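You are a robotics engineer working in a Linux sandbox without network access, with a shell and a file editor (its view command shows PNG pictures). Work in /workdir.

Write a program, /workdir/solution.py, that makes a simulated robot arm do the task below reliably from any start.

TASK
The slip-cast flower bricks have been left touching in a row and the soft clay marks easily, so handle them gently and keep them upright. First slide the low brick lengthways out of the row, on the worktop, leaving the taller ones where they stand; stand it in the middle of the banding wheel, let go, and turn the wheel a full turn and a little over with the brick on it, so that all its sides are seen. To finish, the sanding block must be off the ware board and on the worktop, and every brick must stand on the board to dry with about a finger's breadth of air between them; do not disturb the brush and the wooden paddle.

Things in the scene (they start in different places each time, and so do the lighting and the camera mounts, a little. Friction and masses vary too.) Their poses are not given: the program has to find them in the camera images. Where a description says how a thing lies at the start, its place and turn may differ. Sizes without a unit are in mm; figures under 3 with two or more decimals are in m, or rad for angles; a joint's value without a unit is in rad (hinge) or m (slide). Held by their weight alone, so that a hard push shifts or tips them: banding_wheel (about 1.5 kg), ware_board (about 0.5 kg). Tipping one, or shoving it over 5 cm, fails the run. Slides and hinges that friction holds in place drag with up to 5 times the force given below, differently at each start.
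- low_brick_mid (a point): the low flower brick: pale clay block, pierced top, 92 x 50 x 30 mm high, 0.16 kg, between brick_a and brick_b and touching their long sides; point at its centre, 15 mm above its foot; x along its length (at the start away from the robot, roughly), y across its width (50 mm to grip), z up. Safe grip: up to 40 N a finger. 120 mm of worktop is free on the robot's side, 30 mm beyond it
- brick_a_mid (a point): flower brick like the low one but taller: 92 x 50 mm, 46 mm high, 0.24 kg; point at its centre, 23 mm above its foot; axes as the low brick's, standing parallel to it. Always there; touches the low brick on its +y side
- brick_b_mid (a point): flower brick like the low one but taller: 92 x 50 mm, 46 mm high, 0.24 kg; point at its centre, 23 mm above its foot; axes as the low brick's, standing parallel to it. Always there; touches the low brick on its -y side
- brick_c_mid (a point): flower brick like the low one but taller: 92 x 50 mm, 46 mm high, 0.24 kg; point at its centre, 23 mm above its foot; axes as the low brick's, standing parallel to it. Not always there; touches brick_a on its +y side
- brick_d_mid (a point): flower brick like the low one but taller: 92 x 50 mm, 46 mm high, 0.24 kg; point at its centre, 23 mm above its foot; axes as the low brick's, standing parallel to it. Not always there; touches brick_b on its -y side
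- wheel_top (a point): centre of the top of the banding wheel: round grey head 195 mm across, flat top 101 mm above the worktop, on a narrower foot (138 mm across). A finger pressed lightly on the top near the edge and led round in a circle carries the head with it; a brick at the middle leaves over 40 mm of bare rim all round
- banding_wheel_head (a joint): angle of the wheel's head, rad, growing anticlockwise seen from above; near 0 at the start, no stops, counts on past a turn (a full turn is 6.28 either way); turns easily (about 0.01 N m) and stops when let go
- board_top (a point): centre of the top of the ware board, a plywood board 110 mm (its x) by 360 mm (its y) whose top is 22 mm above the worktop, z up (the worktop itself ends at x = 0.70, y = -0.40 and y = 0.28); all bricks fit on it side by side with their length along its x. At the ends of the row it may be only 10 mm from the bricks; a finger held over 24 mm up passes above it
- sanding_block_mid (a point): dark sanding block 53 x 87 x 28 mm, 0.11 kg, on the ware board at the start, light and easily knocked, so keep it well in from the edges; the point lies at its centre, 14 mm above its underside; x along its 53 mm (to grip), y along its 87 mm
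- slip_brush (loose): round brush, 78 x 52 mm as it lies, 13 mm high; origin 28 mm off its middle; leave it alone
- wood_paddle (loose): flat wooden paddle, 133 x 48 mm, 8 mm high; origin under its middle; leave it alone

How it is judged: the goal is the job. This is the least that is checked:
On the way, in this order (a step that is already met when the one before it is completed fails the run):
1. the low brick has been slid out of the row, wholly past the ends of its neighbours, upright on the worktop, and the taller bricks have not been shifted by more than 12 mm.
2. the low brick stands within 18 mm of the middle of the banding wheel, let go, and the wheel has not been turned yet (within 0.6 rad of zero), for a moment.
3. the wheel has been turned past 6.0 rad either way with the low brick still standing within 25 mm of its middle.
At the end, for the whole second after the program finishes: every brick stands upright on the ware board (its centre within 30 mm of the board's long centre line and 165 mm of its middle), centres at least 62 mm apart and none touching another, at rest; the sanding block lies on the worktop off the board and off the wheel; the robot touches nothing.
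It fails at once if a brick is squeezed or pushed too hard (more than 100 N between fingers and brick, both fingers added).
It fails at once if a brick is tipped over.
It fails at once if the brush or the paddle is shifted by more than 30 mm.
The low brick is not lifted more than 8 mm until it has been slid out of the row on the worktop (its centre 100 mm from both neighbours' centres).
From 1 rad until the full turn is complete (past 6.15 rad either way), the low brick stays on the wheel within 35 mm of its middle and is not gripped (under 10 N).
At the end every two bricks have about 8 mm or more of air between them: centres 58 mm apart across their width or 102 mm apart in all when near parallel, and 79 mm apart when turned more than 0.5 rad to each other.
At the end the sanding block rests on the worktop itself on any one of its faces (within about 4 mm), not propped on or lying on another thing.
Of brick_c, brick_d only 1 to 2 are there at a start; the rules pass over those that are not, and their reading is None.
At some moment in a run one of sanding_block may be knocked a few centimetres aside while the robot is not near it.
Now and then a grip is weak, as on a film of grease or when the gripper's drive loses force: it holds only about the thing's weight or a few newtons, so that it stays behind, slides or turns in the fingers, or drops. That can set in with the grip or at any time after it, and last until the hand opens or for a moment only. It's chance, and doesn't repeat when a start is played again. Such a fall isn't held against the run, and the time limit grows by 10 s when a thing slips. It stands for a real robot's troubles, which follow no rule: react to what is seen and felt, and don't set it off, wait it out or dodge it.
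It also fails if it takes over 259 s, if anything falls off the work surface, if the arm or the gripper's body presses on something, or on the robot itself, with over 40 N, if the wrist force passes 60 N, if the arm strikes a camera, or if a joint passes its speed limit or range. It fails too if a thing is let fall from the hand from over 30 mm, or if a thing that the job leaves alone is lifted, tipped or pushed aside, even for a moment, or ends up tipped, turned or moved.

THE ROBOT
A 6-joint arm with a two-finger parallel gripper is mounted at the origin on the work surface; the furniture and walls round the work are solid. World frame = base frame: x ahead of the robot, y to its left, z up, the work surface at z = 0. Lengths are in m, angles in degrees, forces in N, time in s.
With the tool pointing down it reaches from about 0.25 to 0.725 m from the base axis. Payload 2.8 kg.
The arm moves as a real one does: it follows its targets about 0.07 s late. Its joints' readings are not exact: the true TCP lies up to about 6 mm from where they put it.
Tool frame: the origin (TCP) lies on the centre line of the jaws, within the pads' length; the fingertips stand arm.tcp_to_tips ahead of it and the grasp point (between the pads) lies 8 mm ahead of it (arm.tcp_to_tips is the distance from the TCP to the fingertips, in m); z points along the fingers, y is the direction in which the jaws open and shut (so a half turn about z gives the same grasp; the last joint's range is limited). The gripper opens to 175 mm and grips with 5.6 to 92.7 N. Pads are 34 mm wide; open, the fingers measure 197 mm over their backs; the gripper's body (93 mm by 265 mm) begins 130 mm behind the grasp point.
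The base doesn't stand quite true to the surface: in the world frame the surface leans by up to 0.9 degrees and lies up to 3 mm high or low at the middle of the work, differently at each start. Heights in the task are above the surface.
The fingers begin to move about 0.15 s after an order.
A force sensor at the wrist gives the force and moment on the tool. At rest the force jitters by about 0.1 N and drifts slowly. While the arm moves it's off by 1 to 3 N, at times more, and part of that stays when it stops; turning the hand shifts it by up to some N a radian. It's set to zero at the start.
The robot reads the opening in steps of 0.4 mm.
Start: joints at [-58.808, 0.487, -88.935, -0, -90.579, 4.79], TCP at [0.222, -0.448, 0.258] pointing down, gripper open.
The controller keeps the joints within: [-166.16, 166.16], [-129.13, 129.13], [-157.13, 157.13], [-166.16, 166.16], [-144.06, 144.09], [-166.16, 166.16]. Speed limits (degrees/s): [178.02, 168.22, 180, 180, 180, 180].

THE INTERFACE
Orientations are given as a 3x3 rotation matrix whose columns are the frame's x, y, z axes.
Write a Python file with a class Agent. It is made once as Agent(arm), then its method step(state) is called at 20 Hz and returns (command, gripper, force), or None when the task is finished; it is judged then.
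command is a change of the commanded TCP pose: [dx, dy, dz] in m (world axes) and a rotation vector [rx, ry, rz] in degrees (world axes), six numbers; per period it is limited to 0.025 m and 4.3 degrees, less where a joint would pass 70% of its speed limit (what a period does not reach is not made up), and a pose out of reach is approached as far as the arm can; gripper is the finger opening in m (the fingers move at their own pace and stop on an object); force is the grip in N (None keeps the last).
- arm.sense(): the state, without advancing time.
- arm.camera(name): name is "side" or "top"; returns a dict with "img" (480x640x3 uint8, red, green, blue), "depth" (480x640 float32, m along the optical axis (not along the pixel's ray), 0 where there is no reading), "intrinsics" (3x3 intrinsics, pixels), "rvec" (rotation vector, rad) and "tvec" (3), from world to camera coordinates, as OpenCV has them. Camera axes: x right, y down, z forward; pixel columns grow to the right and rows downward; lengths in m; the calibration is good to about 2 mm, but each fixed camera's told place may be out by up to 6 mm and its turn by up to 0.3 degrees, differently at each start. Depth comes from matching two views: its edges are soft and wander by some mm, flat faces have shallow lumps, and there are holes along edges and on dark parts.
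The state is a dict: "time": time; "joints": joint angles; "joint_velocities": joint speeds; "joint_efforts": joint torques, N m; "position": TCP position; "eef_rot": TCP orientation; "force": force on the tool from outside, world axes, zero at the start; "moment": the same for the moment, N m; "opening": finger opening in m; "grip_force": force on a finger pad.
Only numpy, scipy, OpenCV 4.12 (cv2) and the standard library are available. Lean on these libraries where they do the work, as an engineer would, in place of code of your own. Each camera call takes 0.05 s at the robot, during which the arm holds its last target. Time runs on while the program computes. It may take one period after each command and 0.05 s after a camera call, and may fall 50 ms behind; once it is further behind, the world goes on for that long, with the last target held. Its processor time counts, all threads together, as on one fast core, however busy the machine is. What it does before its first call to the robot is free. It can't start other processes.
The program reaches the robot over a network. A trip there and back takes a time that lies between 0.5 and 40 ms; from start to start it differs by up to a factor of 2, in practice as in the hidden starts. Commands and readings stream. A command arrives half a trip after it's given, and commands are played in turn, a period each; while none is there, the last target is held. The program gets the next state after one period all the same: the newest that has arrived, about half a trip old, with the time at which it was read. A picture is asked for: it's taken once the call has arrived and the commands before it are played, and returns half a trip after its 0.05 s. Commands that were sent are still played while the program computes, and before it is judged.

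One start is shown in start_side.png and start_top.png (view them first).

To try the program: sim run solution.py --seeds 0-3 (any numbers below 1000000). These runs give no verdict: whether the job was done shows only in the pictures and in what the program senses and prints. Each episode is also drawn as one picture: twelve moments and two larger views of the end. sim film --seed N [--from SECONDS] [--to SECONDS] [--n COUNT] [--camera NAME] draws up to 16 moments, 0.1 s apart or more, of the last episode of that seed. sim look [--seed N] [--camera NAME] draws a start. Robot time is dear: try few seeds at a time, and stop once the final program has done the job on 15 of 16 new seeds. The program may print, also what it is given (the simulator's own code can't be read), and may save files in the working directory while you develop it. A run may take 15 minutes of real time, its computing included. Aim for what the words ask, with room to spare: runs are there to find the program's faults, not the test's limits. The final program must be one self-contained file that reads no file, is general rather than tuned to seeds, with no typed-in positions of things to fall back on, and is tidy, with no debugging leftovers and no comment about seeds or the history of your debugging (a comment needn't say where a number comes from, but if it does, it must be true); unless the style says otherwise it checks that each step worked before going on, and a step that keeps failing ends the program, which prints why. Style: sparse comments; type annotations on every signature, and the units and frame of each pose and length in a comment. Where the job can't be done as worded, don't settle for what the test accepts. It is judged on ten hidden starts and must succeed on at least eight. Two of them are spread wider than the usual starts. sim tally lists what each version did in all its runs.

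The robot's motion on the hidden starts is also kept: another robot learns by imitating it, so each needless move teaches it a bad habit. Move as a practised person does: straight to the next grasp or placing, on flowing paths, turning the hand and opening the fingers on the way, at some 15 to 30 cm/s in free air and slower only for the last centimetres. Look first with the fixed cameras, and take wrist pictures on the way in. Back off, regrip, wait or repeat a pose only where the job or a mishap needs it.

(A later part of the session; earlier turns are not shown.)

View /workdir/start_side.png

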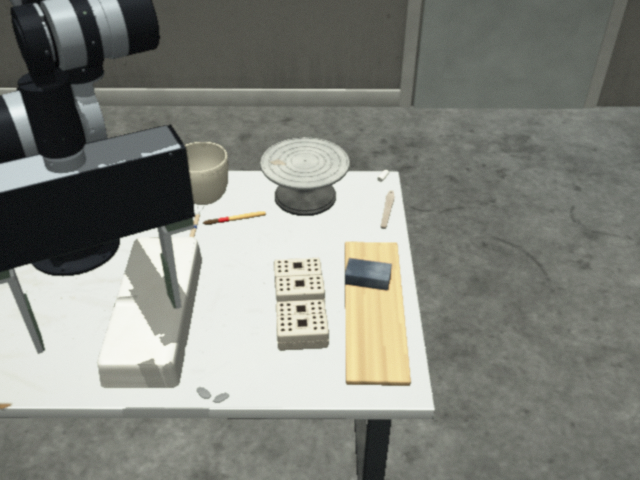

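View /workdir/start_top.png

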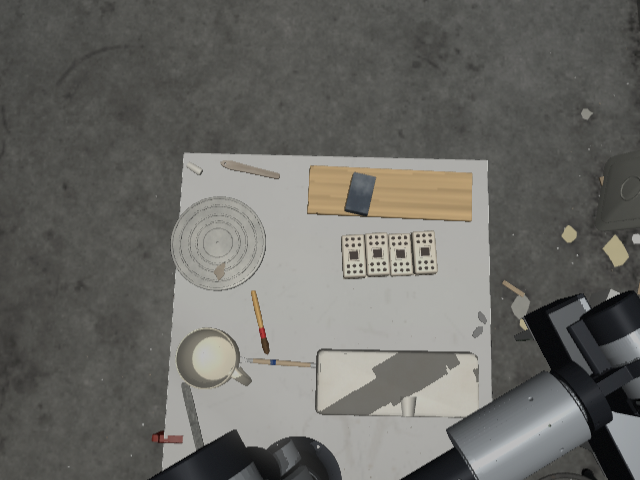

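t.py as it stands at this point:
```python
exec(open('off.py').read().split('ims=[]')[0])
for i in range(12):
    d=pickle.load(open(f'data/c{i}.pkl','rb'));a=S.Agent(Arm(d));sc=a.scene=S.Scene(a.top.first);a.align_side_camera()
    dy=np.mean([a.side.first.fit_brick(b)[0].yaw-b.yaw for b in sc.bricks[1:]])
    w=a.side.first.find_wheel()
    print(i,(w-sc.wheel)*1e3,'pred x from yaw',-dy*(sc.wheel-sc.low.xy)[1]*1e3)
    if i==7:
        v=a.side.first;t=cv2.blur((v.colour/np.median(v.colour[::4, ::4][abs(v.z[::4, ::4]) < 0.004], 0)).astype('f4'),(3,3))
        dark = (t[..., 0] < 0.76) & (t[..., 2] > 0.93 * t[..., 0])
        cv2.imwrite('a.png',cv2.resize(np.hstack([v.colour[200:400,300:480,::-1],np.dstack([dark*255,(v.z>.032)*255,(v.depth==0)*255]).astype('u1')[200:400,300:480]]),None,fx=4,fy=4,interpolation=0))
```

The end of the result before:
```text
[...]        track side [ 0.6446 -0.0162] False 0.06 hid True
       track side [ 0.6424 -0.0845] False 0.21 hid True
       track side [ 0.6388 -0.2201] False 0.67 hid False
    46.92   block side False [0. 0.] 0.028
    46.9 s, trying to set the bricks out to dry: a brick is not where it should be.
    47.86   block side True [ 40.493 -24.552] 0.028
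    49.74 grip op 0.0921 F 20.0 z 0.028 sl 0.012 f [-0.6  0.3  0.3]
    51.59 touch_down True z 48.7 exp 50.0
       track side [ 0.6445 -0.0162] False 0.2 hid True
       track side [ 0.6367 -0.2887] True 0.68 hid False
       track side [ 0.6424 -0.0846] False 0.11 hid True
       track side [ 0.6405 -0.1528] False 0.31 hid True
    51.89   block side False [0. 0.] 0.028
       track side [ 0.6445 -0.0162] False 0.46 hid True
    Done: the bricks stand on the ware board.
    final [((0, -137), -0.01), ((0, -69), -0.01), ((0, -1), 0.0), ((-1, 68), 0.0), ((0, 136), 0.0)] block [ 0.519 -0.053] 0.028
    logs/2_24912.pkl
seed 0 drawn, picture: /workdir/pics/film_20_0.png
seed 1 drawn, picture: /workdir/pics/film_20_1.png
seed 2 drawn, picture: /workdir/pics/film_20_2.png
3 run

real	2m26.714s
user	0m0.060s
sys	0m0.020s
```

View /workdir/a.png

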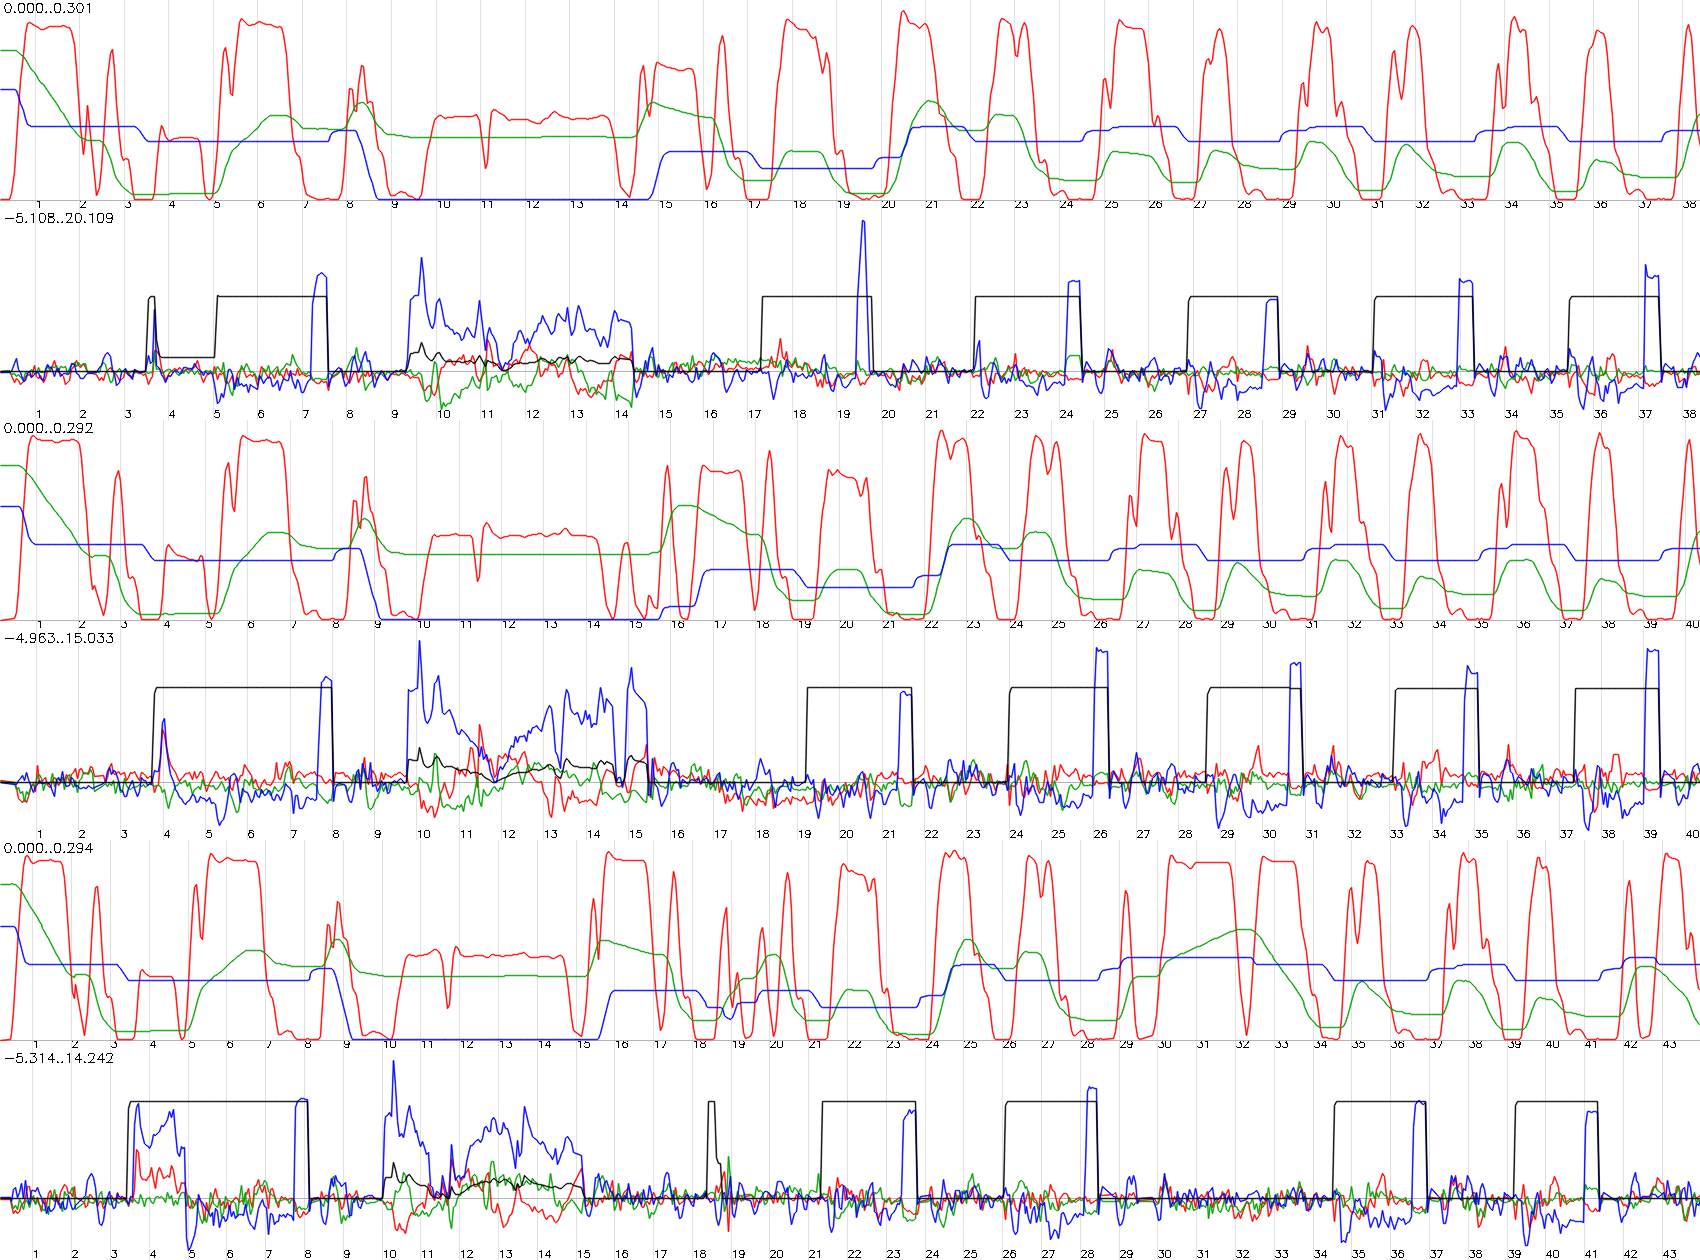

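```bash
cd /workdir; cat > t.py <<'E'
exec(open('off.py').read().split('ims=[]')[0])
rows=[];P=[]
for k,f in((0,'logs/1_25608.pkl'),(1,'logs/0_25948.pkl'),(2,'logs/2_24912.pkl')):
    d=pickle.load(open(f'data/c{k}.pkl','rb'));a=S.Agent(Arm(d));sc=a.scene=S.Scene(a.top.first);a.align_side_camera()
    L=pickle.load(open(f,'rb'))
    c=[b for b in sc.bricks[1:]]+[S.replace(b,xy=s,yaw=sc.board.yaw,top=b.height+.022) for b,s in sc.plan_slots()]+[S.replace(sc.low,xy=sc.wheel,top=.131)]
    for t,n,shot,st in L['views']:
        if n!='side':continue
        v=S.View(a.side,shot)
        for b in c:
            if v.hides(b) or abs(np.median(v.heights_over(b))-b.top)>.008:continue
            s,q=v.fit_brick(b,np.pi/2 if b.top>.1 else .1,6)
            x,y=np.mgrid[-75:76,-75:76]*.001;xy=s.xy+np.stack([x,y],-1)@S.axes(s.yaw)
            P.append((q,v.sample(v.grey,np.dstack([xy,np.full(x.shape,b.top)]))))
P.sort(key=lambda p:p[0]);pickle.dump(P,open('patches.pkl','wb'));print(len(P),[round(p[0],2) for p in P[:30]])
cv2.imwrite('a.png',cv2.resize(np.vstack([np.hstack([p[1] for p in P[i*8:i*8+8]]) for i in range(3)]),None,fx=1.4,fy=1.4))
E
python3 t.py
cat > t2.py <<'E'
import pickle,cv2,numpy as np,solution as S
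P=pickle.load(open('patches.pkl','rb'))
G=lambda a,s:cv2.GaussianBlur(a,(0,0),s)
def cl(a,k):return a/(cv2.morphologyEx(a,cv2.MORPH_CLOSE,np.ones((k,k),'u1'))+1)
x,y=np.abs(np.mgrid[-75:76,-75:76]);h=(x<=9)&(y<=9)
for a in(22,35):
    for b in(0,13):h|=np.hypot(x-a,y-b)<3.8
M={'close29':lambda a:cl(a,29),'close23':lambda a:cl(a,23),'close13':lambda a:cl(a,13),'close11':lambda a:cl(a,11),'dog4':lambda a:np.log(a)-G(np.log(a),4),'dog1-3':lambda a:G(np.log(a),1)-G(np.log(a),3),'dog1.5-3':lambda a:G(np.log(a),1.5)-G(np.log(a),3),'mix':lambda a:cl(a,13)+.4*cl(a,23),'cl+dog':lambda a:G(cl(a,23),1)-G(cl(a,23),4)}
for n,f in M.items():
  for hx,hy in((42,21),(40,18)):
    T=f(G(200-170*h.astype('f4'),1.8))[75-hx:76+hx,75-hy:76+hy];tr=[];fa=[]
    for q,p in P:
        p=f(p);tr.append(cv2.matchTemplate(p[72-hx:79+hx,72-hy:79+hy],T,5).max())
        fa.append(max(cv2.matchTemplate(cv2.warpAffine(p,cv2.getRotationMatrix2D((75,75),a,1),(151,151))[62-hx:89+hx,62-hy:89+hy],T,5).max() for a in range(15,170,10)))
    print(n,hx,np.sort(tr)[[0,1,2,5,10,40]].round(2),np.sort(fa)[[-1,-3,-10]].round(2))
E
python3 t2.py
```

View /workdir/a.png

```text
162 [0.59, 0.6, 0.61, 0.64, 0.66, 0.67, 0.68, 0.68, 0.72, 0.73, 0.77, 0.77, 0.79, 0.81, 0.81, 0.81, 0.82, 0.82, 0.83, 0.83, 0.83, 0.83, 0.85, 0.86, 0.86, 0.86, 0.86, 0.87, 0.87, 0.88]
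close29 42 [0.59 0.61 0.62 0.68 0.77 0.9 ] [0.7  0.69 0.67]
close29 40 [0.6  0.62 0.63 0.7  0.78 0.91] [0.7  0.7  0.68]
close23 42 [0.59 0.74 0.82 0.84 0.86 0.91] [0.7  0.69 0.67]
close23 40 [0.63 0.77 0.82 0.84 0.86 0.91] [0.71 0.7  0.69]
close13 42 [0.49 0.59 0.61 0.68 0.71 0.8 ] [0.49 0.48 0.47]
close13 40 [0.53 0.61 0.61 0.65 0.68 0.8 ] [0.47 0.46 0.45]
close11 42 [0.51 0.56 0.59 0.67 0.73 0.84] [0.53 0.5  0.5 ]
close11 40 [0.55 0.57 0.61 0.65 0.72 0.84] [0.53 0.51 0.49]
dog4 42 [0.72 0.72 0.75 0.77 0.79 0.86] [0.48 0.48 0.46]
dog4 40 [0.74 0.74 0.77 0.78 0.8  0.87] [0.55 0.55 0.51]
dog1-3 42 [0.71 0.73 0.75 0.77 0.79 0.86] [0.44 0.44 0.43]
dog1-3 40 [0.73 0.75 0.77 0.78 0.8  0.87] [0.52 0.51 0.47]
dog1.5-3 42 [0.72 0.73 0.75 0.78 0.79 0.87] [0.47 0.47 0.45]
dog1.5-3 40 [0.75 0.75 0.78 0.79 0.81 0.88] [0.54 0.54 0.5 ]
mix 42 [0.49 0.66 0.67 0.73 0.77 0.83] [0.52 0.51 0.5 ]
mix 40 [0.54 0.67 0.69 0.73 0.75 0.84] [0.49 0.48 0.47]
cl+dog 42 [0.71 0.72 0.76 0.83 0.84 0.89] [0.49 0.48 0.47]
cl+dog 40 [0.75 0.75 0.79 0.84 0.86 0.9 ] [0.5  0.5  0.48]
[ WARN:0@7.646] global loadsave.cpp:1063 imwrite_ Unsupported depth image for selected encoder is fallbacked to CV_8U.
```

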